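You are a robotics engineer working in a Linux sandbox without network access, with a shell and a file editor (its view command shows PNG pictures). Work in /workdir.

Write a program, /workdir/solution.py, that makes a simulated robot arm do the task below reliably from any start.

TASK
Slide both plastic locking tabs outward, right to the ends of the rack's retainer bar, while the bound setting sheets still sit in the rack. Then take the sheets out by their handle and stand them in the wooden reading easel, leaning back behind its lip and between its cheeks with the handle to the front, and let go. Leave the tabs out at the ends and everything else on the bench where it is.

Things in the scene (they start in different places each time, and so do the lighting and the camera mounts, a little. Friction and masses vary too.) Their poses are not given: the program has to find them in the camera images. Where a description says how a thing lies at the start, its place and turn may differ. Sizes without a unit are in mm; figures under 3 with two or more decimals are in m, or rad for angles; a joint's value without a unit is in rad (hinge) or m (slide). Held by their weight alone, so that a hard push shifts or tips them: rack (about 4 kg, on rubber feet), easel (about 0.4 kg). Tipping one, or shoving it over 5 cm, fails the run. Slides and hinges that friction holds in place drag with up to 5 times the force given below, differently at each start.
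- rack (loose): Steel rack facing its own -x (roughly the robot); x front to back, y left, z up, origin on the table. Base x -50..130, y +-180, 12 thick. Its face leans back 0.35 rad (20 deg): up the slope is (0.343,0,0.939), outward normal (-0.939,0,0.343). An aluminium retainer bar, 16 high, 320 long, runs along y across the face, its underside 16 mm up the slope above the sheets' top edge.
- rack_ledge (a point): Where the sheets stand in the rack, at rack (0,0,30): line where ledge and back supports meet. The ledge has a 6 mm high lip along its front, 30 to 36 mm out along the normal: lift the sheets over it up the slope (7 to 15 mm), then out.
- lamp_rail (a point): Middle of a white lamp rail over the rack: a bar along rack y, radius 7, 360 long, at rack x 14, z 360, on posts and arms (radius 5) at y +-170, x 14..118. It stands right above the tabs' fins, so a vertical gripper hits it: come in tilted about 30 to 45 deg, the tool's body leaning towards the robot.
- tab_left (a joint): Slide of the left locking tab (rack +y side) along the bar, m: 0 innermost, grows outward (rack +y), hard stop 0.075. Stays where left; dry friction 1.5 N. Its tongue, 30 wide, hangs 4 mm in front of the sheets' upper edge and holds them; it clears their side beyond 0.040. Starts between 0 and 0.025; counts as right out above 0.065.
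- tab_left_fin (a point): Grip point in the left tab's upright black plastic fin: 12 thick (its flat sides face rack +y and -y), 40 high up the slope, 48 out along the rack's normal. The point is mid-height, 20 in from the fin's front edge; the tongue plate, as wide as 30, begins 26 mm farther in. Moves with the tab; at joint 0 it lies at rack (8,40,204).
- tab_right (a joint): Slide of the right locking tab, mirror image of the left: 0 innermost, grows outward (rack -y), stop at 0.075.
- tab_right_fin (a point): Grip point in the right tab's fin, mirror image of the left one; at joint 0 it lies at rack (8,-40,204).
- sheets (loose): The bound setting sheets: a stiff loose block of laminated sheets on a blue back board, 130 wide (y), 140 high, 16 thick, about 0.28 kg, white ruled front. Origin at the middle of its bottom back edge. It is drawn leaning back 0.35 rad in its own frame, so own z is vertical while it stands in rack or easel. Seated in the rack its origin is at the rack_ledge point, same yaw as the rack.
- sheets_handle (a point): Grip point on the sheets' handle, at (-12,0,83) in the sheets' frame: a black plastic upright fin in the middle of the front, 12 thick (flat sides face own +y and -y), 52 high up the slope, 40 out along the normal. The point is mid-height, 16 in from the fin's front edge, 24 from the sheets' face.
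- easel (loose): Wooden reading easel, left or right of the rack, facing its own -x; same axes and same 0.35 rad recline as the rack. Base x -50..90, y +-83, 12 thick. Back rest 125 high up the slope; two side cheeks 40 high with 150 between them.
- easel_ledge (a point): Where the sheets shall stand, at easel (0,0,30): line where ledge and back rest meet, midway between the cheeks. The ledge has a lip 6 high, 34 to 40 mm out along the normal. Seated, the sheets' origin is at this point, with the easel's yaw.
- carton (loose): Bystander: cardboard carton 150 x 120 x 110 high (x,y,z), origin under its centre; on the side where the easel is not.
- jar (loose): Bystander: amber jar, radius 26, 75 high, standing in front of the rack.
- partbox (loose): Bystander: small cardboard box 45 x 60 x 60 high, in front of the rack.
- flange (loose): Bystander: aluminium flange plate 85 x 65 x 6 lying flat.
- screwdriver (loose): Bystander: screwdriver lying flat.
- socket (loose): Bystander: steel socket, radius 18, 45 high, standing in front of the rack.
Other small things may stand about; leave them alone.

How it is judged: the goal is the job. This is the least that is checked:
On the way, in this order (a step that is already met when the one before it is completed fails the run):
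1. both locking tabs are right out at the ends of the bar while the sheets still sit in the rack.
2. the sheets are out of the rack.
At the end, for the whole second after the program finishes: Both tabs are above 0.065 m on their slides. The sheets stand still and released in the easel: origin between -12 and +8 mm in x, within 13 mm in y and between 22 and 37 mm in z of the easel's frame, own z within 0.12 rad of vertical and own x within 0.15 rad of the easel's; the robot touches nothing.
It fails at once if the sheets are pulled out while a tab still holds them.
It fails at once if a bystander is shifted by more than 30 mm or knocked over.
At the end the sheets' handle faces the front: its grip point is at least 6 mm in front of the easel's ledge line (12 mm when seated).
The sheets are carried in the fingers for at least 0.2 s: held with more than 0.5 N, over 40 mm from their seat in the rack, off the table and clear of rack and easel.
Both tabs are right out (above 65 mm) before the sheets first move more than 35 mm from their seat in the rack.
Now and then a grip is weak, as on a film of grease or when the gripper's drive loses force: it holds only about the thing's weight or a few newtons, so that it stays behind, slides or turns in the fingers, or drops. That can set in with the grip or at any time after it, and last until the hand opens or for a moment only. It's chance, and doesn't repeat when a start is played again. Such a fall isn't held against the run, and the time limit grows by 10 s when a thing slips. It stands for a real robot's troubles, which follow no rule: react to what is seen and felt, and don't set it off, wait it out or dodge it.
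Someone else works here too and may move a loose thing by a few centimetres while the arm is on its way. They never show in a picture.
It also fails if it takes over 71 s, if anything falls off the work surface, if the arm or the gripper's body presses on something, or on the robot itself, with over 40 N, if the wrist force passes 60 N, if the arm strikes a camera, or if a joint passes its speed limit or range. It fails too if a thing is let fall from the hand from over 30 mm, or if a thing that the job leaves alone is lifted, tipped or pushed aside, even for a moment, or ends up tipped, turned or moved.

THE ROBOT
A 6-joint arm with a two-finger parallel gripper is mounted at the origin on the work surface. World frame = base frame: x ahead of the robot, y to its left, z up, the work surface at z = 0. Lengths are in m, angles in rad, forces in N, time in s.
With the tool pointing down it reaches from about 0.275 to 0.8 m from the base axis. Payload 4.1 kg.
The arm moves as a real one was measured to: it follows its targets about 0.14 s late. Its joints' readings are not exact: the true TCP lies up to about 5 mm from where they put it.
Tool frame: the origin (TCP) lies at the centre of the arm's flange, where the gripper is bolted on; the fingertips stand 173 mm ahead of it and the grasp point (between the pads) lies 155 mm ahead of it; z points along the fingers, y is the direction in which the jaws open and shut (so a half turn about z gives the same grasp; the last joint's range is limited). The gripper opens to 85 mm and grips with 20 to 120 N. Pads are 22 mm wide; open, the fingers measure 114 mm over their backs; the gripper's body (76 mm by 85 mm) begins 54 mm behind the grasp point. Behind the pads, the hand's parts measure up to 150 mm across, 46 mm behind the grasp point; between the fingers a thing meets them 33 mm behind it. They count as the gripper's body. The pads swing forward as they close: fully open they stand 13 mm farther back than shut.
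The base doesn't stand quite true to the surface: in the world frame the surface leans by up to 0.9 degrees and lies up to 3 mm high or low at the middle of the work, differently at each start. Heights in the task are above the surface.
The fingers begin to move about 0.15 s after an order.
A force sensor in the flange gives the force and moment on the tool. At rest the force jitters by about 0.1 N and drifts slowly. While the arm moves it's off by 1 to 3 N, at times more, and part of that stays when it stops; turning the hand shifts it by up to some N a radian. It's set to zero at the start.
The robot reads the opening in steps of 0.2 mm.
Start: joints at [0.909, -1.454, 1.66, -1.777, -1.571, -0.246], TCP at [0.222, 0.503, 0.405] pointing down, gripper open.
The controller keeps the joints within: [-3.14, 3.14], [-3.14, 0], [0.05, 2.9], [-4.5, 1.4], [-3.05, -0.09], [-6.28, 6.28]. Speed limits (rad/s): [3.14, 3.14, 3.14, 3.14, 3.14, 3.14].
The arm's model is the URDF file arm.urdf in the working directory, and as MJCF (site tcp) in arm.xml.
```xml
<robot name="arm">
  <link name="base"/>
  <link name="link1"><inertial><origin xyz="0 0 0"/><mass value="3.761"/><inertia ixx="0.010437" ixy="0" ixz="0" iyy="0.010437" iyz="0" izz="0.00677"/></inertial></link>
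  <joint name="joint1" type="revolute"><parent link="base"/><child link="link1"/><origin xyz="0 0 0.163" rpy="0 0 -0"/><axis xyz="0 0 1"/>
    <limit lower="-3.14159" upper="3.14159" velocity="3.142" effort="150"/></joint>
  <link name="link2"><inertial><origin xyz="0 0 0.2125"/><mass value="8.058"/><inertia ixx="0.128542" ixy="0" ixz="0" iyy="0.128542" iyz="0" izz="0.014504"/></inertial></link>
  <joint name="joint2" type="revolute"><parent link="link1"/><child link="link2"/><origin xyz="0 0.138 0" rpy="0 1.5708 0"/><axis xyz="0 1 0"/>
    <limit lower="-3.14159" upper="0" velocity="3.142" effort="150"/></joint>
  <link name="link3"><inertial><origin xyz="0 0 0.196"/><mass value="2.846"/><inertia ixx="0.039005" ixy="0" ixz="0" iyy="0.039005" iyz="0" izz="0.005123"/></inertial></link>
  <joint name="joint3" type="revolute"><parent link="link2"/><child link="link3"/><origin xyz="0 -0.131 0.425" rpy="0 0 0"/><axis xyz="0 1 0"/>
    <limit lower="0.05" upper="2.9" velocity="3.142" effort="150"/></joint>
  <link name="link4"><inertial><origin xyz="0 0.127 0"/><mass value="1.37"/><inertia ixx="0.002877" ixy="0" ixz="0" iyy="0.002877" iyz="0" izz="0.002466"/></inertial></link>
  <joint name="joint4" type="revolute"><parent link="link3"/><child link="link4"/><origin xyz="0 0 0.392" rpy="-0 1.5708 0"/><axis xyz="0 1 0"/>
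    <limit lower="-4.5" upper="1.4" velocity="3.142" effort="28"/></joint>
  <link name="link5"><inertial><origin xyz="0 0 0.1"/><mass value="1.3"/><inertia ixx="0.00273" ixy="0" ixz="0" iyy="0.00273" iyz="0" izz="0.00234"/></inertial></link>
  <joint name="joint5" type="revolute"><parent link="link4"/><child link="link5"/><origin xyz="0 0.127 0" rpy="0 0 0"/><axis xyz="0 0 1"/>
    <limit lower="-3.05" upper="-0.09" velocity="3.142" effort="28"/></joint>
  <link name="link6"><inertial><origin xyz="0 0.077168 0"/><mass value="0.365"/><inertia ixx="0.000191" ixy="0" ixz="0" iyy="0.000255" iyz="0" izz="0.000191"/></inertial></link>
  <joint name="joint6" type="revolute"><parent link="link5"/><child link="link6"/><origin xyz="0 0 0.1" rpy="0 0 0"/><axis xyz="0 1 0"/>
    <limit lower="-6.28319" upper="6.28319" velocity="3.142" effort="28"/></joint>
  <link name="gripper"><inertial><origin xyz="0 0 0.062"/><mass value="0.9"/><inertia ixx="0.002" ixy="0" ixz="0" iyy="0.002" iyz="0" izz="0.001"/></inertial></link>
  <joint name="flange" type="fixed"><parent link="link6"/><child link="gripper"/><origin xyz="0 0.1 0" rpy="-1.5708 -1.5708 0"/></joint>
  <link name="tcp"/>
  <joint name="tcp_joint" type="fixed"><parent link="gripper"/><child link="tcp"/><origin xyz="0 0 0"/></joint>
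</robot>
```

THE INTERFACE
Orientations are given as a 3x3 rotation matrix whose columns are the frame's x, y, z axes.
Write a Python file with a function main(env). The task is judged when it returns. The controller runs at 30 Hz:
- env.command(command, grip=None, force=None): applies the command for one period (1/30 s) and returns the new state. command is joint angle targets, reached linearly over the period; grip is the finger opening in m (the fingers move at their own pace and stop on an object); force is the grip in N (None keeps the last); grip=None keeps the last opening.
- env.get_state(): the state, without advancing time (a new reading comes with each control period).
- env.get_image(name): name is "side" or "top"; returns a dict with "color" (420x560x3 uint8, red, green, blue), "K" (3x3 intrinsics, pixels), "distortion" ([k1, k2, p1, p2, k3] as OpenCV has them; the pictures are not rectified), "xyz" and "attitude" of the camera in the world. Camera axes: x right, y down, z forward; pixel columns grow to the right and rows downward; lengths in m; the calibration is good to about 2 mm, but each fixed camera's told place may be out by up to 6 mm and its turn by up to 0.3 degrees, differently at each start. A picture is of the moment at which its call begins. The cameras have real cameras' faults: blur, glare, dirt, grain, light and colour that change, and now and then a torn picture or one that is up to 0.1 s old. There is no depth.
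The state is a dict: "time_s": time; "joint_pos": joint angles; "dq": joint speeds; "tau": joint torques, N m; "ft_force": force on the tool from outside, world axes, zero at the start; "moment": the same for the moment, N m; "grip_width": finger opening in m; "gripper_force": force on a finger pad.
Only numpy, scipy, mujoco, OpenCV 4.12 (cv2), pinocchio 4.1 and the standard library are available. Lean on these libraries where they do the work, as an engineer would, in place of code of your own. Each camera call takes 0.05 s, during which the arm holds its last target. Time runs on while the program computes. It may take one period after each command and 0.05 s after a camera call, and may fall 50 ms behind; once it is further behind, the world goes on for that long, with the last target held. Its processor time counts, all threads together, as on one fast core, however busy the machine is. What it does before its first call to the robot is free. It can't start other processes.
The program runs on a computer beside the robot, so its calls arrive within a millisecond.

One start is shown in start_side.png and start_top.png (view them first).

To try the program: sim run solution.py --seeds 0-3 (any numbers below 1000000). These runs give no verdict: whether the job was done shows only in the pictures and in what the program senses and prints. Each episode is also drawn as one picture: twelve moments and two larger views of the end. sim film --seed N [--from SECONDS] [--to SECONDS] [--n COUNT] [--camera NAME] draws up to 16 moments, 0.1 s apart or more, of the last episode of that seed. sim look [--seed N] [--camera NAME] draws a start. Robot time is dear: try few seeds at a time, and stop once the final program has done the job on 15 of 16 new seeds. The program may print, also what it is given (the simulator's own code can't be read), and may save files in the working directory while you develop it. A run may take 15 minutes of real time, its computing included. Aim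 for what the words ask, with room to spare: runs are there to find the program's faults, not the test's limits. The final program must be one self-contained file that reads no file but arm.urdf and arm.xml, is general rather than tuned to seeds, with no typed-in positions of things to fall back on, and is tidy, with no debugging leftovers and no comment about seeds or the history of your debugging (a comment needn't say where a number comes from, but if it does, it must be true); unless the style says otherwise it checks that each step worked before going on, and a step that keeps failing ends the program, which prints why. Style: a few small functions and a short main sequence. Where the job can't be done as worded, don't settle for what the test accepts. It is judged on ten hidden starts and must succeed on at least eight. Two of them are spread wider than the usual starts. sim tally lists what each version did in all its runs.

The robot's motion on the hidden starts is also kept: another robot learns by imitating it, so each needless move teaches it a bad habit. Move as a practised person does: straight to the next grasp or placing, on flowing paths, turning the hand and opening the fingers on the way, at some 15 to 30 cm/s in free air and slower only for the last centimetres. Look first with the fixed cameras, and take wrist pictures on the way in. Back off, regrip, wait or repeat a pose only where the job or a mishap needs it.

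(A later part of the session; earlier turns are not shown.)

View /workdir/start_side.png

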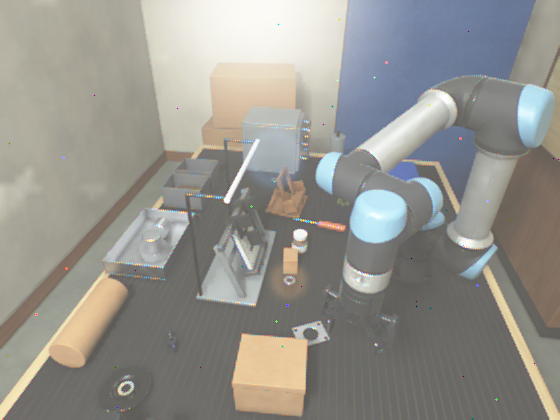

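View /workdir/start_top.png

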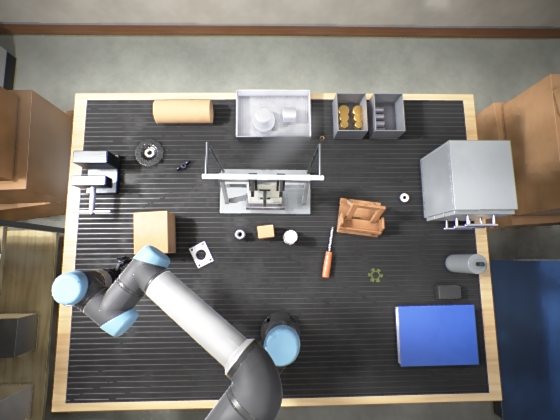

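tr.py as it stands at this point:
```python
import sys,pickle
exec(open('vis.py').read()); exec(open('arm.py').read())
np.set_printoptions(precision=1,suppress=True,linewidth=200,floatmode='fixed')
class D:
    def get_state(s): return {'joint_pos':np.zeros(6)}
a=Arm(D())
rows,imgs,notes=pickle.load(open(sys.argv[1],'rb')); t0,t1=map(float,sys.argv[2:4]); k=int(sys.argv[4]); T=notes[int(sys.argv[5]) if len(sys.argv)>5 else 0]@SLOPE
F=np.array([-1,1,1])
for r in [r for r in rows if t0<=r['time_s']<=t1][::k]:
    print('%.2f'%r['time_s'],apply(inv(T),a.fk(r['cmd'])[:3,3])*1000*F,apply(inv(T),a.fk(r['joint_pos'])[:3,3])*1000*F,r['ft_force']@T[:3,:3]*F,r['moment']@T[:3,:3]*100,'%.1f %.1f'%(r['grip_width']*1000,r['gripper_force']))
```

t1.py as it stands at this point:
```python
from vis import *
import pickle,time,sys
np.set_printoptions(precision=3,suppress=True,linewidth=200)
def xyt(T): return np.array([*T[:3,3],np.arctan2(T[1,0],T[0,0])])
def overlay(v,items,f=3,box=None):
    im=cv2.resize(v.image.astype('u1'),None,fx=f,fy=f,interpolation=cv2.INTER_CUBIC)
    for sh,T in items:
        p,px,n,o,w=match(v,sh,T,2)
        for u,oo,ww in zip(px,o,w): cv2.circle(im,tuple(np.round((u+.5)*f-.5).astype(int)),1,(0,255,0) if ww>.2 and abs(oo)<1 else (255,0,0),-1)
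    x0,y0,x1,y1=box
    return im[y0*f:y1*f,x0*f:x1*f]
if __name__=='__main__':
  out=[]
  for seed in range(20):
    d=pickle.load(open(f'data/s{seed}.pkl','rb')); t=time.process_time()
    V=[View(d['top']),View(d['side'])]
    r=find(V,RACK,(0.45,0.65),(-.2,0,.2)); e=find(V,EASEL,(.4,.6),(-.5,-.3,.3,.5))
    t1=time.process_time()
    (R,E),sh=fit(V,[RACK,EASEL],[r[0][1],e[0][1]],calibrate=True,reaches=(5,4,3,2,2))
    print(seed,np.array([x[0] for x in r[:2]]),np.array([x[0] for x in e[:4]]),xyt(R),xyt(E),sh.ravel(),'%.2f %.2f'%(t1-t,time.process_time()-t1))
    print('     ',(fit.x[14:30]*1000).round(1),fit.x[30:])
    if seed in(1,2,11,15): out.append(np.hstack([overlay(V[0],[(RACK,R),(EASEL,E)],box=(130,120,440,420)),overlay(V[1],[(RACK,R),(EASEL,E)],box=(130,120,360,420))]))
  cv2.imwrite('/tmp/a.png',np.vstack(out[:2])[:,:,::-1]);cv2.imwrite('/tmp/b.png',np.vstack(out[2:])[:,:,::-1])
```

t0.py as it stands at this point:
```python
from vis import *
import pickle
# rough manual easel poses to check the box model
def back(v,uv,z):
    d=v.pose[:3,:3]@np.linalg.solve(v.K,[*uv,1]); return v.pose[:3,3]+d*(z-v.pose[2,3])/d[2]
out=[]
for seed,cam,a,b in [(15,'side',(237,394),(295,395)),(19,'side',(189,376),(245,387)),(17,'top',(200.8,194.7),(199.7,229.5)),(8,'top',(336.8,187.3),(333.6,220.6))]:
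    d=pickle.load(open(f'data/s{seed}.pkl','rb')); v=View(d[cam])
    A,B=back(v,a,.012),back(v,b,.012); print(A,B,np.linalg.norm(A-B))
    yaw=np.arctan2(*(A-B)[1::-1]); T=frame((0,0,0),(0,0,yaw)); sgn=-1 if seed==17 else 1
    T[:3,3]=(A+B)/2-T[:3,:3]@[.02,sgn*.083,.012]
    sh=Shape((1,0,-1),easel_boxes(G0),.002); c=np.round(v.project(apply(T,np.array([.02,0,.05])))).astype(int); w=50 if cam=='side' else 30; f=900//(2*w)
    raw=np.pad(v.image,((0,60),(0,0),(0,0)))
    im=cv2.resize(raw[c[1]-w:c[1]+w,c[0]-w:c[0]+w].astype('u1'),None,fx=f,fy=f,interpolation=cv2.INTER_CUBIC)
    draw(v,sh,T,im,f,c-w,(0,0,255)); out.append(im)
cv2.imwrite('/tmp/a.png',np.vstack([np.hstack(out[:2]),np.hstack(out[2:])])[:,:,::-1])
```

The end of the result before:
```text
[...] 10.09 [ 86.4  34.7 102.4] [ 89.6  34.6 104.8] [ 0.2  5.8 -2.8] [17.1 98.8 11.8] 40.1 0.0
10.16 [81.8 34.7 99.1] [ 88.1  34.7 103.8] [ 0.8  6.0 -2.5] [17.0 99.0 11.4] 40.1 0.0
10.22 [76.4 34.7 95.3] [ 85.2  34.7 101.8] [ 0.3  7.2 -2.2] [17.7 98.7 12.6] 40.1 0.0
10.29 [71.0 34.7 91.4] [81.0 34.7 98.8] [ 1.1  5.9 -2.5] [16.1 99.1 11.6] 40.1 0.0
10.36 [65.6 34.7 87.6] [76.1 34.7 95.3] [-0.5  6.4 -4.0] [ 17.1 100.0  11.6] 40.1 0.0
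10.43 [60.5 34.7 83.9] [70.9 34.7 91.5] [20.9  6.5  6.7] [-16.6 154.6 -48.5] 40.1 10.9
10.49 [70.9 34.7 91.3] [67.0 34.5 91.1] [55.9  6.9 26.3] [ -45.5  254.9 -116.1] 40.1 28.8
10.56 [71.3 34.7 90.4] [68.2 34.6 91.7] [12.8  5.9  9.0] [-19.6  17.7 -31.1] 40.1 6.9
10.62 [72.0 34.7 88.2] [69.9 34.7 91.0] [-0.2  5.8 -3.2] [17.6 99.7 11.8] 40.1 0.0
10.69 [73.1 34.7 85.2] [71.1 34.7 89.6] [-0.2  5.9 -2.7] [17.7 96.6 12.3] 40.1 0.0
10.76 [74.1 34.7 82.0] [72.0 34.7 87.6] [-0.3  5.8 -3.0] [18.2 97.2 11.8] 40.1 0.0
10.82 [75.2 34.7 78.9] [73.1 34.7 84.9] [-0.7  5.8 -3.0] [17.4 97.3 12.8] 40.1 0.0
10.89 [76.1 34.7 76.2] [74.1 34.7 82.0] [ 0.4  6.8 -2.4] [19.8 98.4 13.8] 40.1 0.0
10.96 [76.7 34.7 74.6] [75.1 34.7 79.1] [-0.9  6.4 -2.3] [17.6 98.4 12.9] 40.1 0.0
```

```bash
cd /workdir; python tr.py data/r3.pkl 11.3 18.6 3; echo;  python tr.py data/r3.pkl 18.6 23.3 3 1; python - <<'E'
import pickle,cv2,numpy as np
rows,imgs,notes=pickle.load(open('data/r3.pkl','rb'))
im=imgs[6:]
T=[cv2.resize(i[2]['color'][130:310,200:440],None,fx=2,fy=2,interpolation=cv2.INTER_CUBIC) for i in im[0::2]]
S=[cv2.resize(i[2]['color'][120:300,180:420],None,fx=2,fy=2,interpolation=cv2.INTER_CUBIC) for i in im[1::2]]
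T.append(T[0]*0);S.append(S[0]*0)
cv2.imwrite('/tmp/a.png',np.vstack([np.hstack(T[:4]),np.hstack(S[:4]),np.hstack(T[4:]),np.hstack(S[4:])])[:,:,::-1])
E
```

View /tmp/a.png

```text
11.32 [65.6  4.5 87.5] [76.1  4.4 95.3] [ 0.7 -2.3 -0.1] [-1.2 95.5 -3.1] 40.1 0.0
11.43 [58.3  4.5 82.4] [68.2  4.4 89.6] [ 0.3 -2.3  0.3] [-1.0 95.7 -2.9] 40.1 0.0
11.53 [54.2  4.5 80.0] [61.0  4.4 84.4] [ 0.5 -2.2  0.5] [-1.0 95.5 -3.5] 40.1 0.0
11.62 [52.5  4.5 79.5] [56.1  4.4 81.1] [ 0.1 -1.8  0.1] [-0.8 95.8 -3.0] 40.1 0.0
11.72 [51.0  4.5 79.2] [53.4  4.5 79.8] [ 0.7 -2.3  0.5] [-1.5 95.7 -3.7] 40.1 0.0
11.82 [49.6  4.5 78.9] [51.6  4.4 79.3] [ 0.5 -2.5  0.1] [-0.8 95.5 -3.6] 40.1 0.0
11.93 [48.1  4.5 78.6] [50.1  4.5 79.0] [ 0.1 -2.0  0.5] [-1.2 95.8 -2.9] 40.1 0.0
12.03 [46.6  4.5 78.3] [48.6  4.4 78.7] [ 0.7 -2.5  0.2] [-0.7 95.8 -3.6] 40.1 0.0
12.12 [45.1  4.5 78.0] [47.1  4.5 78.4] [ 0.5 -2.2  0.4] [-0.6 96.0 -3.4] 40.1 0.0
12.22 [43.7  4.5 77.7] [45.6  4.4 78.2] [ 1.1 -2.3  0.6] [-0.9 96.2 -3.6] 40.1 0.0
12.32 [42.2  4.5 77.4] [44.2  4.5 77.8] [ 0.2 -2.5  0.5] [-1.1 95.8 -3.8] 40.1 0.0
12.43 [40.7  4.5 77.1] [42.7  4.5 77.6] [ 0.6 -3.0  0.6] [-1.0 95.7 -3.7] 40.1 0.0
12.53 [39.3  4.5 76.9] [41.2  4.5 77.3] [ 1.1 -2.2  0.4] [-0.7 96.4 -2.8] 40.1 0.0
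12.62 [37.8  4.5 76.6] [39.8  4.5 76.9] [ 0.5 -2.8  0.0] [-1.1 95.9 -2.9] 40.1 0.0
12.72 [36.3  4.5 76.3] [38.3  4.5 76.7] [ 0.6 -2.2  0.4] [-0.9 96.2 -4.1] 40.1 0.0
12.82 [34.9  4.5 76.0] [36.8  4.5 76.3] [ 1.0 -2.3  0.5] [-0.8 95.8 -3.9] 40.1 0.0
12.93 [33.4  4.5 75.7] [35.4  4.4 76.1] [ 0.2 -2.3 -0.1] [-1.3 95.8 -3.7] 40.1 0.0
13.03 [31.9  4.5 75.4] [33.9  4.4 75.8] [ 1.1 -2.1  0.8] [ -0.1 102.5  -0.0] 40.1 0.4
13.12 [33.6  4.5 75.6] [32.8  4.4 75.7] [33.3 -1.3  9.3] [ 29.7 369.3  72.4] 40.1 16.3
13.22 [35.5  4.5 75.1] [33.4  4.4 75.7] [ 9.0 -2.4  3.5] [  4.7 151.0  13.3] 40.1 4.2
13.32 [38.4  4.5 74.3] [35.1  4.5 75.2] [ 0.4 -2.0  0.6] [-1.0 94.2 -3.1] 40.1 0.0
13.43 [39.4  4.5 74.0] [37.4  4.5 74.6] [ 0.6 -2.5  0.8] [-0.4 96.8 -3.4] 40.1 0.0
13.53 [39.4  4.5 74.0] [38.8  4.4 74.2] [-0.5 -2.3  0.3] [-1.1 97.1 -2.2] 40.1 0.0
13.62 [39.4  4.5 74.0] [39.2  4.4 74.1] [-0.6 -2.3  0.4] [-0.9 95.9 -2.7] 40.1 0.0
13.72 [39.4  4.5 74.0] [39.3  4.5 74.0] [-0.4 -1.8  0.5] [-1.0 95.5 -2.1] 40.1 0.0
13.82 [39.4  4.5 74.0] [39.4  4.5 74.0] [-0.4 -2.4  0.6] [-0.3 95.1 -2.6] 38.6 0.0
13.93 [39.4  4.5 74.0] [39.4  4.5 74.0] [-0.7 -1.9  0.4] [-0.9 94.9 -2.3] 24.2 0.0
14.03 [39.4  4.5 74.0] [39.4  4.5 74.1] [15.7 -2.1  5.8] [  5.1 220.8  57.9] 11.2 60.1
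14.12 [39.4  4.5 74.0] [39.5  4.5 74.1] [11.4 -1.9  3.8] [  7.9 200.2  55.7] 11.2 59.4
14.22 [39.4  4.5 74.0] [39.5  4.5 74.1] [11.2 -2.1  3.8] [  6.8 198.7  55.2] 11.2 59.4
14.32 [39.4  4.5 74.0] [39.5  4.5 74.1] [11.4 -2.0  3.6] [  7.3 198.5  55.3] 11.2 59.4
14.43 [39.4  4.5 74.0] [39.5  4.5 74.1] [11.1 -1.8  3.7] [  7.6 198.5  54.9] 11.2 59.4
14.62 [39.4  4.5 74.1] [39.5  4.5 74.1] [11.3 -2.0  3.7] [  7.2 198.5  55.7] 11.2 59.4
14.72 [39.4  4.5 75.8] [39.5  4.6 74.1] [ 9.8 -1.4  0.8] [ 10.7 226.6  58.8] 11.2 58.9
14.82 [39.4  4.5 79.3] [39.6  4.6 74.8] [ 6.1 -2.2 -3.8] [ -8.8 259.7  25.5] 11.2 58.3
14.93 [40.1  4.5 83.0] [39.6  4.6 77.6] [ 6.5 -2.7 -4.4] [ -9.4 256.4  24.1] 11.2 58.3
15.03 [44.5  4.5 84.8] [40.3  4.5 81.3] [-0.7 -3.1 -2.8] [ -1.3 128.6  -3.7] 11.2 58.3
15.12 [52.1  4.5 85.0] [43.8  4.5 83.5] [-1.9 -2.8 -1.3] [ -0.4 129.4  -3.8] 11.2 58.3
15.22 [60.1  4.5 85.0] [50.1  4.5 84.4] [-0.5 -2.4 -1.6] [ -0.9 132.7  -2.7] 11.2 58.3
15.32 [68.1  4.5 85.0] [57.6  4.5 84.7] [-1.0 -2.4 -1.7] [  0.1 134.9  -2.9] 11.2 58.3
15.43 [76.1  4.5 85.0] [65.5  4.5 84.7] [-1.4 -2.1 -1.6] [  0.2 136.8  -3.4] 11.2 58.3
15.53 [86.1  4.5 87.3] [73.7  4.4 84.9] [-1.9 -2.4 -1.9] [ -0.4 136.8  -3.0] 11.2 58.3
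15.62 [100.9   4.5  95.0] [83.5  4.4 86.8] [-2.8 -2.0 -1.5] [ -0.7 138.8  -2.0] 11.2 58.3
15.72 [117.6   4.4 105.1] [96.8  4.3 93.0] [-2.3 -3.1 -2.0] [ -0.2 138.4  -2.8] 11.2 58.3
15.82 [129.3   4.4 112.1] [112.0   4.2 101.9] [-0.9 -3.1 -3.1] [ -1.2 138.1  -3.9] 11.2 58.3
15.93 [132.3   4.5 114.0] [124.2   4.2 109.4] [-0.4 -3.1 -1.1] [ -0.6 136.1  -3.3] 11.2 58.3
16.02 [132.4   4.5 114.0] [130.1   4.3 112.8] [-0.2 -3.0 -2.7] [ -0.3 137.4  -3.0] 11.2 58.3
16.12 [132.4   4.5 114.0] [131.8   4.4 113.6] [-0.9 -2.8 -2.3] [ -0.4 137.6  -3.2] 11.2 58.3
16.23 [132.4   4.5 114.0] [132.3   4.5 113.7] [-0.7 -2.6 -2.0] [  0.4 136.9  -3.3] 11.2 58.3
16.43 [132.5   3.6 114.0] [132.4   4.5 113.7] [-0.7 -2.7 -2.3] [ -0.1 135.9  -2.1] 11.2 58.3
16.52 [133.9  -6.5 113.7] [132.6   3.3 113.6] [-0.8 -1.7 -2.3] [  7.8 135.1  10.2] 11.2 58.3
16.62 [137.0 -28.6 113.2] [133.7  -4.8 113.4] [-0.0  0.0 -1.3] [ 13.3 135.4  18.1] 11.2 58.3
16.73 [140.4 -53.3 112.6] [136.0 -22.6 113.0] [-0.6 -2.1 -1.1] [  5.4 135.1   7.6] 11.2 58.3
16.82 [143.8 -78.1 111.9] [138.9 -45.5 112.4] [-2.0 -1.6 -3.1] [  1.3 135.5   0.1] 11.2 58.3
16.93 [ 147.3 -102.8  111.3] [142.3 -69.8 111.9] [-0.4  0.4 -1.4] [  0.1 136.0  -0.8] 11.2 58.3
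17.02 [ 150.7 -127.6  110.7] [145.7 -94.5 111.3] [-0.9 -2.4 -1.1] [  0.2 135.5  -2.0] 11.2 58.3
17.12 [ 154.1 -152.3  110.1] [ 149.1 -119.2  110.8] [-1.5 -1.8 -2.4] [  0.8 136.8  -0.3] 11.2 58.3
17.23 [ 157.4 -177.0  109.5] [ 152.6 -143.9  110.2] [-2.0 -2.4 -2.0] [  1.1 136.0  -2.1] 11.2 58.3
17.32 [ 158.6 -199.9  109.0] [ 155.8 -168.4  109.7] [-1.4 -3.4 -2.2] [ -0.4 138.7  -4.0] 11.2 58.3
17.43 [ 156.8 -220.5  108.9] [ 157.5 -191.8  109.3] [ 0.4 -3.0 -2.8] [ -1.9 140.3  -6.1] 11.2 58.3
17.52 [ 154.1 -240.3  108.7] [ 156.8 -213.2  109.0] [ 0.1 -2.0 -2.9] [ -1.0 138.4  -4.1] 11.2 58.3
17.62 [ 151.3 -260.1  108.6] [ 154.7 -233.4  108.9] [ 0.3 -2.3 -2.4] [  0.5 136.9  -2.5] 11.2 58.3
17.73 [ 148.6 -279.9  108.5] [ 152.1 -253.3  108.7] [-2.0 -2.1 -0.0] [  0.0 136.1  -1.7] 11.2 58.3
17.82 [ 145.8 -299.7  108.4] [ 149.4 -273.1  108.6] [ 0.0  0.3 -3.1] [  0.3 137.0  -1.0] 11.2 58.3
17.93 [ 143.2 -318.6  108.3] [ 146.7 -292.9  108.5] [-1.3 -1.3 -1.7] [  0.2 134.8  -2.4] 11.2 58.3
18.02 [ 141.6 -329.9  108.2] [ 144.2 -311.6  108.3] [-0.3 -3.9 -1.2] [ -6.5 135.3 -13.5] 11.2 58.3
18.12 [ 141.3 -331.9  108.2] [ 142.4 -324.6  108.0] [-0.4 -4.0 -1.7] [-10.0 135.0 -18.6] 11.2 58.3
18.23 [ 141.3 -331.9  108.2] [ 141.7 -329.9  107.9] [-1.3 -2.8 -1.0] [ -4.6 135.3  -9.8] 11.2 58.3
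18.32 [ 141.3 -331.9  108.2] [ 141.4 -331.3  107.9] [-1.1 -2.1 -1.0] [ -0.9 136.1  -3.8] 11.2 58.3
18.43 [ 141.3 -331.9  108.2] [ 141.4 -331.7  107.9] [-0.9 -2.5 -1.4] [  0.2 135.6  -3.0] 11.2 58.3

18.62 [ 83.8   4.5 128.4] [ 84.4   4.6 128.7] [-1.2 -2.3 -1.4] [ -1.3 136.0  -2.4] 11.2 58.3
18.73 [ 80.4   4.5 125.0] [ 83.7   4.5 128.1] [-1.0 -1.8 -1.4] [ -1.3 135.5  -2.5] 11.2 58.3
18.82 [ 75.0   4.5 119.6] [ 81.1   4.4 125.6] [-0.2 -2.4 -1.1] [ -2.0 133.9  -2.8] 11.2 58.3
18.93 [ 69.3   4.5 113.9] [ 76.5   4.5 120.9] [-0.5 -2.5 -0.9] [ -1.1 135.3  -3.6] 11.2 58.3
19.02 [ 63.7   4.5 108.3] [ 71.1   4.5 115.5] [-0.6 -3.0 -0.9] [ -1.4 135.5  -4.2] 11.2 58.3
19.12 [ 58.0   4.5 102.6] [ 65.5   4.5 109.9] [-0.2 -2.5 -1.7] [ -1.3 135.6  -3.5] 11.2 58.3
19.23 [52.4  4.5 97.0] [ 59.9   4.5 104.2] [ 0.6 -3.2 -1.8] [ -1.5 135.0  -3.5] 11.2 58.3
19.32 [48.5  4.5 93.1] [54.4  4.5 98.7] [-0.7 -2.7 -1.4] [ -1.8 135.9  -3.5] 11.2 58.3
19.43 [47.4  4.5 92.0] [50.2  4.6 94.4] [ 0.0 -2.9 -1.5] [ -1.7 136.7  -3.4] 11.2 58.3
19.52 [47.4  4.5 91.9] [48.2  4.6 92.4] [-1.4 -2.8 -1.8] [ -1.7 137.0  -3.5] 11.2 58.3
19.62 [47.4  4.5 91.3] [47.6  4.6 91.8] [-0.7 -2.7 -1.7] [ -1.8 135.4  -3.6] 11.2 58.3
19.73 [47.4  4.5 90.0] [47.5  4.5 91.2] [-0.6 -2.3 -1.0] [ -1.8 135.2  -3.7] 11.2 58.3
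19.82 [47.4  4.5 88.5] [47.4  4.5 90.1] [-1.2 -2.5 -1.2] [ -2.0 134.3  -2.9] 11.2 58.3
19.93 [47.4  4.5 87.0] [47.4  4.5 88.7] [-0.4 -2.0 -0.6] [ -1.5 134.8  -2.8] 11.2 58.3
20.02 [47.4  4.5 85.5] [47.4  4.5 87.2] [-0.1 -1.7 -0.7] [ -1.4 134.9  -2.5] 11.2 58.3
20.12 [47.4  4.5 84.0] [47.4  4.5 85.7] [-0.7 -2.4 -1.8] [ -1.3 135.2  -3.4] 11.2 58.3
20.23 [47.4  4.5 82.5] [47.4  4.5 84.2] [-0.2 -2.0 -1.3] [ -2.2 136.2  -2.9] 11.2 58.3
20.32 [47.4  4.5 81.0] [47.4  4.6 82.7] [-0.2 -2.2 -1.5] [ -1.8 135.8  -3.3] 11.2 58.3
20.43 [47.4  4.5 79.5] [47.4  4.6 81.2] [-0.2 -2.2 -2.0] [ -1.6 136.7  -3.0] 11.2 58.3
20.52 [47.4  4.5 78.0] [47.4  4.5 79.7] [-0.7 -2.1 -1.3] [ -1.7 136.4  -3.4] 11.2 58.3
20.62 [47.4  4.5 76.5] [47.4  4.5 78.2] [-1.1 -2.6 -1.8] [ -1.8 135.6  -3.4] 11.2 58.3
20.73 [47.4  4.5 75.0] [47.4  4.6 76.7] [ 0.2 -2.3 -1.1] [ -1.6 134.5  -3.2] 11.2 58.3
20.82 [47.4  4.5 73.5] [47.4  4.5 75.2] [-0.6 -2.2 -1.9] [ -1.5 136.4  -3.4] 11.2 58.3
20.93 [47.4  4.5 72.0] [47.4  4.5 73.7] [-1.8 -2.4 -0.7] [ -1.1 135.4  -3.3] 11.2 58.3
21.02 [47.4  4.5 70.5] [47.4  4.5 72.3] [-0.3 -1.3  0.4] [-4.9 93.6  7.3] 11.2 58.6
21.12 [47.4  4.5 72.0] [47.3  4.3 71.8] [ 0.8 -0.8  6.7] [ -1.9 -31.4  27.0] 11.2 59.2
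21.23 [47.4  4.5 72.0] [47.3  4.5 71.9] [-0.8 -2.2  1.8] [-20.6  55.5  -6.4] 11.2 58.6
21.32 [47.4  4.5 72.0] [47.3  4.5 72.0] [-1.1 -2.8  1.2] [-22.9  73.0 -11.2] 11.2 58.5
21.52 [47.4  4.5 72.0] [47.3  4.5 72.0] [-1.3 -3.0  0.6] [-22.3  77.7 -11.3] 11.2 58.5
21.62 [47.4  4.5 72.0] [47.3  4.5 72.0] [ 0.3 -2.1  1.0] [ 0.5 96.9 -0.6] 12.7 0.0
21.73 [47.4  4.5 72.0] [47.3  4.5 71.9] [ 0.1 -2.3  1.4] [-1.5 95.0 -3.0] 27.1 0.0
21.82 [47.4  4.5 72.0] [47.3  4.5 72.0] [ 0.1 -2.6  1.3] [-1.3 94.6 -2.7] 42.1 0.0
21.93 [47.4  4.5 72.0] [47.3  4.5 72.0] [ 0.2 -2.4  1.1] [-1.9 94.5 -3.2] 45.1 0.0
22.02 [47.4  4.5 72.0] [47.4  4.5 72.0] [ 0.3 -2.2  1.0] [-1.7 94.9 -3.4] 45.1 0.0
22.12 [47.8  4.5 72.3] [47.4  4.5 72.0] [-0.2 -2.5  1.1] [-1.8 94.3 -4.4] 45.1 0.0
22.23 [52.8  4.5 75.7] [48.0  4.5 72.3] [-0.3 -2.5  0.7] [-1.8 94.6 -4.1] 45.1 0.0
22.32 [63.9  4.5 83.3] [52.1  4.6 75.0] [ 0.1 -1.3 -0.0] [-0.9 95.8 -2.5] 45.1 0.0
22.43 [76.2  4.5 91.8] [61.0  4.5 81.2] [-0.3 -2.5  0.6] [-2.1 96.4 -3.3] 45.1 0.0
22.52 [ 88.6   4.5 100.2] [72.4  4.4 89.1] [-0.8 -3.2  1.4] [-1.9 95.8 -3.1] 45.1 0.0
22.62 [101.0   4.5 108.7] [84.5  4.3 97.5] [-0.6 -2.3  0.4] [-1.8 96.4 -3.7] 45.1 0.0
22.73 [112.9   4.5 116.9] [ 96.8   4.3 105.9] [-0.9 -2.5  1.1] [-1.7 95.1 -3.6] 45.1 0.0
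22.82 [120.3   4.5 121.9] [108.6   4.2 114.0] [ 0.6 -3.2  0.7] [-1.5 96.1 -3.2] 45.1 0.0
22.93 [121.6   4.5 122.8] [116.9   4.2 119.8] [ 0.2 -2.4  2.1] [-1.4 95.6 -3.5] 45.1 0.0
23.02 [121.6   4.5 122.8] [120.3   4.3 122.1] [-0.7 -2.5  0.5] [-1.2 95.5 -3.8] 45.1 0.0
23.12 [121.6   4.5 122.8] [121.3   4.4 122.7] [-0.4 -2.4  0.5] [-1.7 96.2 -3.0] 45.1 0.0
23.23 [121.6   4.5 122.8] [121.5   4.5 122.8] [-0.8 -2.1  0.5] [-1.5 95.7 -3.0] 45.1 0.0
```

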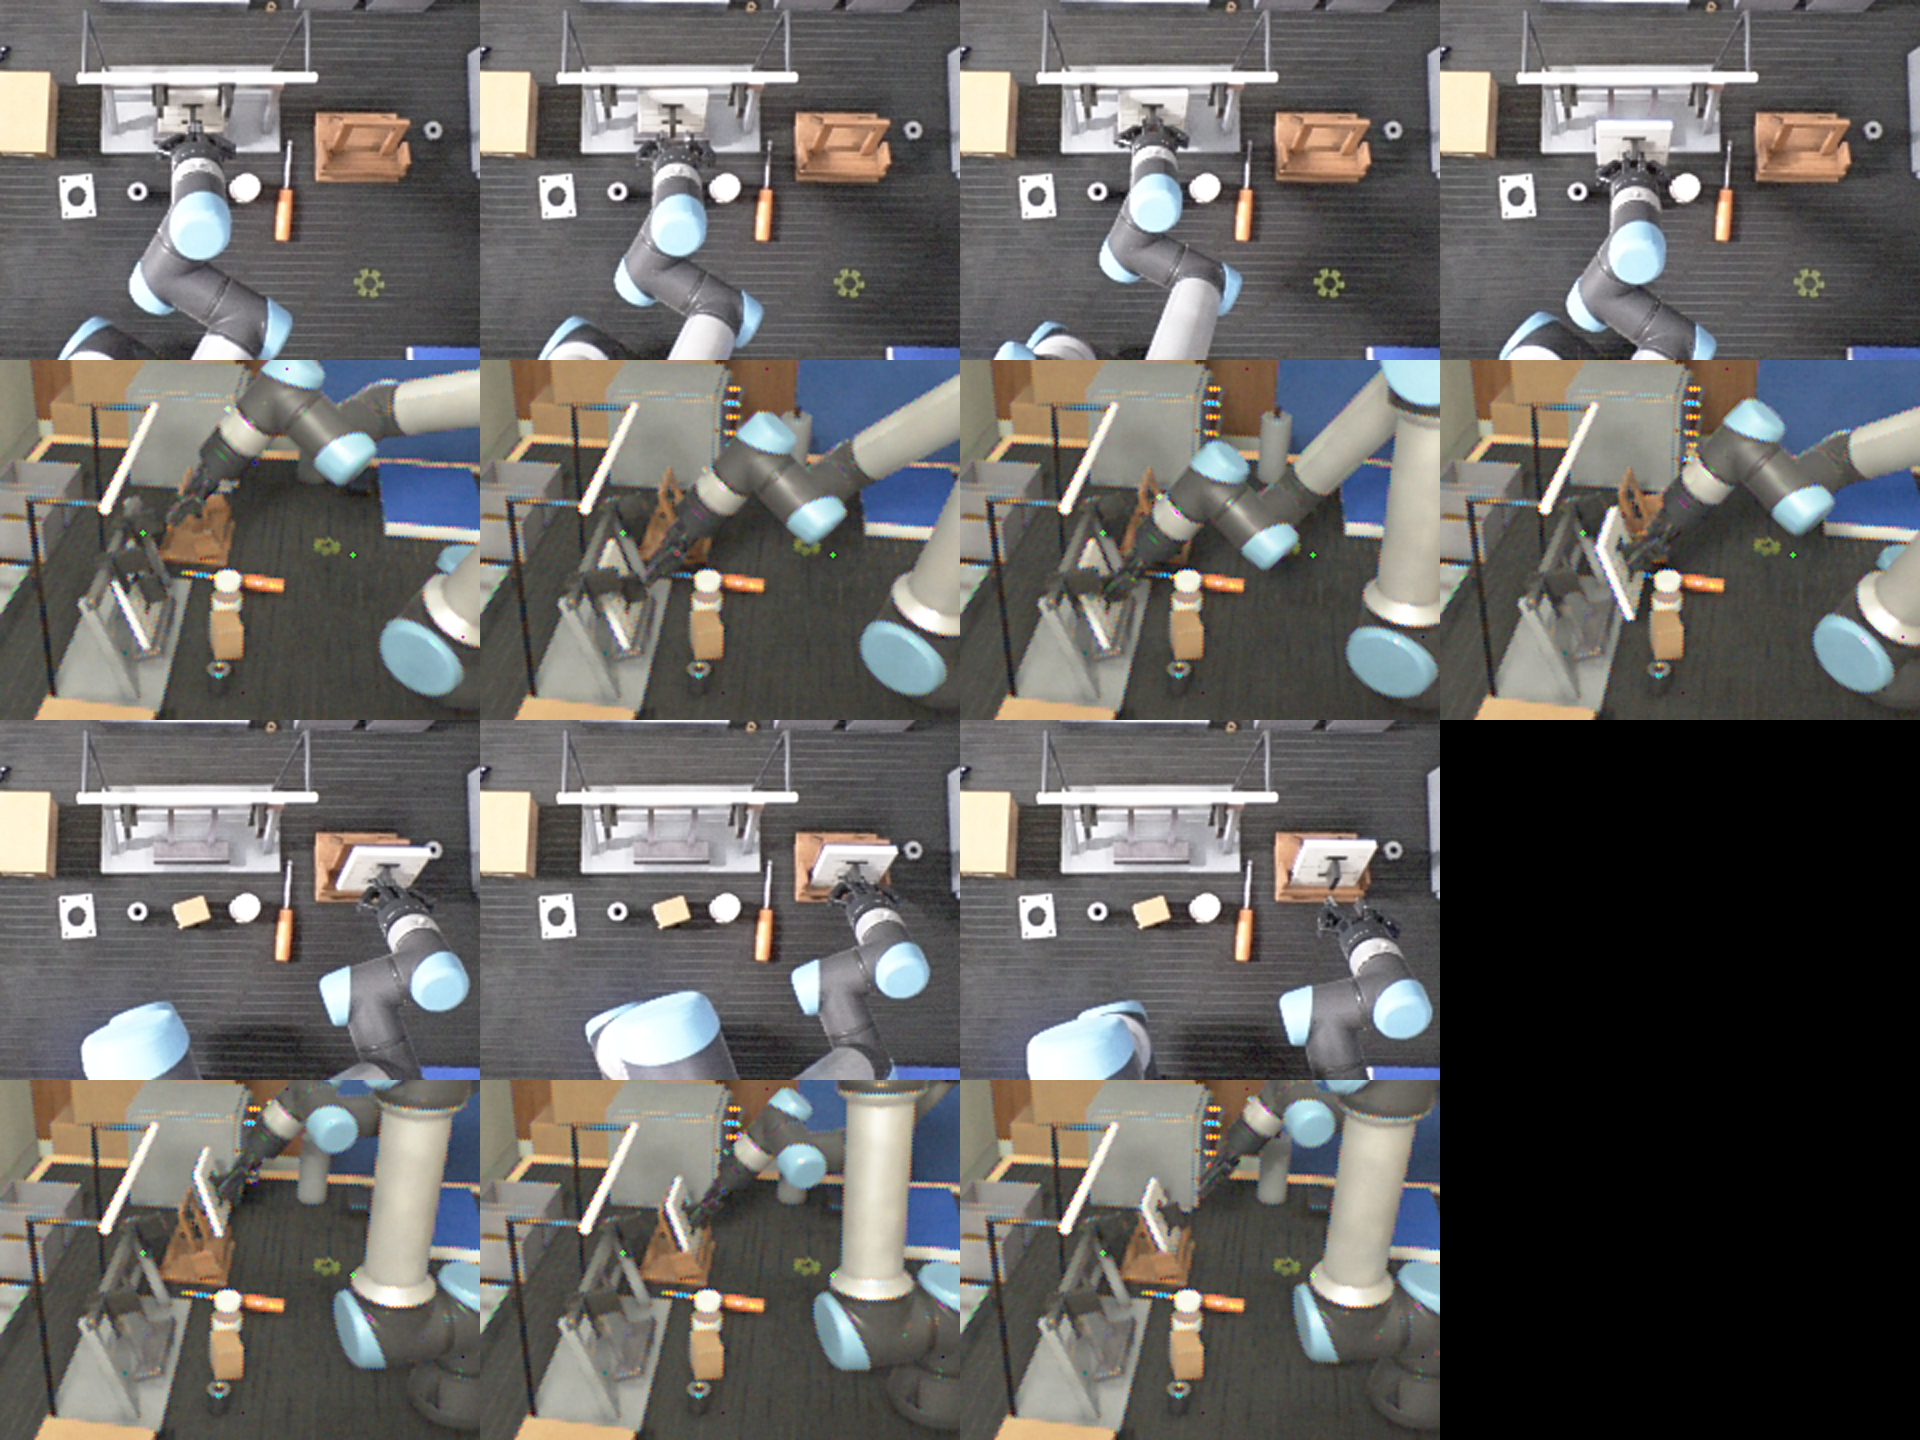

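```bash
cd /workdir; cat >> vis.py <<'E'


SHEETS = Shape(GREY, [(LEAN, (-16, -2), (-65, 65), (0, 140), 1), (LEAN, (-56, -16), (-6, 6), (48, 100), -1)], 0.005)
SEAT = frame((0, 0, 0.030))
E
cat > t2.py <<'E'
from t1 import *
exec(open('arm.py').read())
class D:
    def get_state(s): return {'joint_pos':np.zeros(6)}
a=Arm(D())
def six(T): return np.r_[T[:3,3]*1000,cv2.Rodrigues(T[:3,:3])[0].ravel()*57.3].round(1)
rows,imgs,(R,E,P0,P1)=pickle.load(open('data/r3.pkl','rb'))
im=imgs[6:]; out=[]
FREE=np.array([.01,.01,.01,.1,.2,.1])
for k in range(7):
    V=[View([im[2*k+j][2]]) for j in(0,1)]; V[0].pose=P0; V[1].pose=P1
    H=a.fk(im[2*k][1]['joint_pos'])
    if k==2: G=inv(H)@R@SEAT
    S=R@SEAT if k<3 else H@G if k<6 else E@SEAT
    t=time.process_time(); (F,),sh=fit(V,[SHEETS],[S],FREE); print(k,six(inv(S)@F),sh,time.process_time()-t)
    if k in (1,3,4,6): out.append(np.hstack([overlay(V[0],[(SHEETS,F)],5,(250,160,400,250)),overlay(V[1],[(SHEETS,F)],5,(200,165,330,255))]))
cv2.imwrite('/tmp/a.png',np.vstack(out)[:,:,::-1])
for seed in range(20):
    d=pickle.load(open(f'data/s{seed}.pkl','rb'))
    V=[View(d['top']),View(d['side'])]
    r=find(V,RACK,(0.45,0.65),(-.2,0,.2)); e=find(V,EASEL,(.4,.6),(-.5,-.3,.3,.5))
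    (R,E),sh=fit(V,[RACK,EASEL],[r[0][1],e[0][1]],calibrate=True,reaches=(5,4,3,2,2))
    (F,),sh=fit(V,[SHEETS],[R@SEAT],np.array([0,.01,0,0,0,0])); print(seed,six(inv(R@SEAT)@F),sh)
E
python t2.py
```

View /tmp/a.png

```text
0 [ 1.9 -0.1 -0.  -0.3 -2.6  0.4] [[0.611 0.698]] 0.03255881199999999
1 [ 2.3 -0.3 -2.3  0.5 -2.6  1.6] [[0.893 0.784]] 0.025987138000000076
2 [ 2.   0.4 -1.1  1.1 -2.4  1.3] [[0.537 0.757]] 0.027435070999999978
3 [-0.7  0.4  0.7  0.8  0.  -0.1] [[0.711 0.827]] 0.026764779999999933
4 [-1.9  1.   0.8  0.5 -0.5 -0.2] [[0.755 0.807]] 0.028686972999999893
5 [-0.4 -0.7  0.8  0.4 -1.   0.2] [[0.687 0.8  ]] 0.029859835999999973
6 [-5.5 -0.6  1.4  0.2  2.4  0.5] [[0.885 0.843]] 0.028718996000000274
0 [-0.  -0.1  0.   0.   0.   0. ] [[0.423 0.586]]
1 [ 0.  -0.6  0.   0.   0.   0. ] [[0.255 0.46 ]]
2 [ 0.  -1.7 -0.   0.   0.   0. ] [[0.604 0.727]]
3 [ 0.  -0.5  0.   0.   0.   0. ] [[0.564 0.7  ]]
4 [ 0. -1.  0.  0.  0.  0.] [[0.624 0.625]]
5 [0.  2.2 0.  0.  0.  0. ] [[0.517 0.54 ]]
6 [0.  0.3 0.  0.  0.  0. ] [[0.664 0.493]]
7 [ 0.  -1.1  0.   0.   0.   0. ] [[0.597 0.714]]
8 [0.  0.5 0.  0.  0.  0. ] [[0.564 0.662]]
9 [-0.  -0.3 -0.   0.   0.   0. ] [[0.436 0.504]]
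10 [ 0.  -1.5  0.   0.   0.   0. ] [[0.6   0.691]]
11 [ 0.  -0.3  0.   0.   0.   0. ] [[0.473 0.707]]
12 [0.  0.2 0.  0.  0.  0. ] [[0.262 0.583]]
13 [-0.  -0.4 -0.   0.   0.   0. ] [[0.547 0.543]]
14 [ 0.   1.6 -0.   0.   0.   0. ] [[0.45  0.496]]
15 [ 0.  -0.9  0.   0.   0.   0. ] [[0.369 0.536]]
16 [-0.  -0.3  0.   0.   0.   0. ] [[0.591 0.693]]
17 [-0. -1.  0.  0.  0.  0.] [[0.544 0.669]]
18 [ 0.  -1.1  0.   0.   0.   0. ] [[0.463 0.518]]
19 [-0.  -0.9  0.   0.   0.   0. ] [[0.617 0.638]]
```

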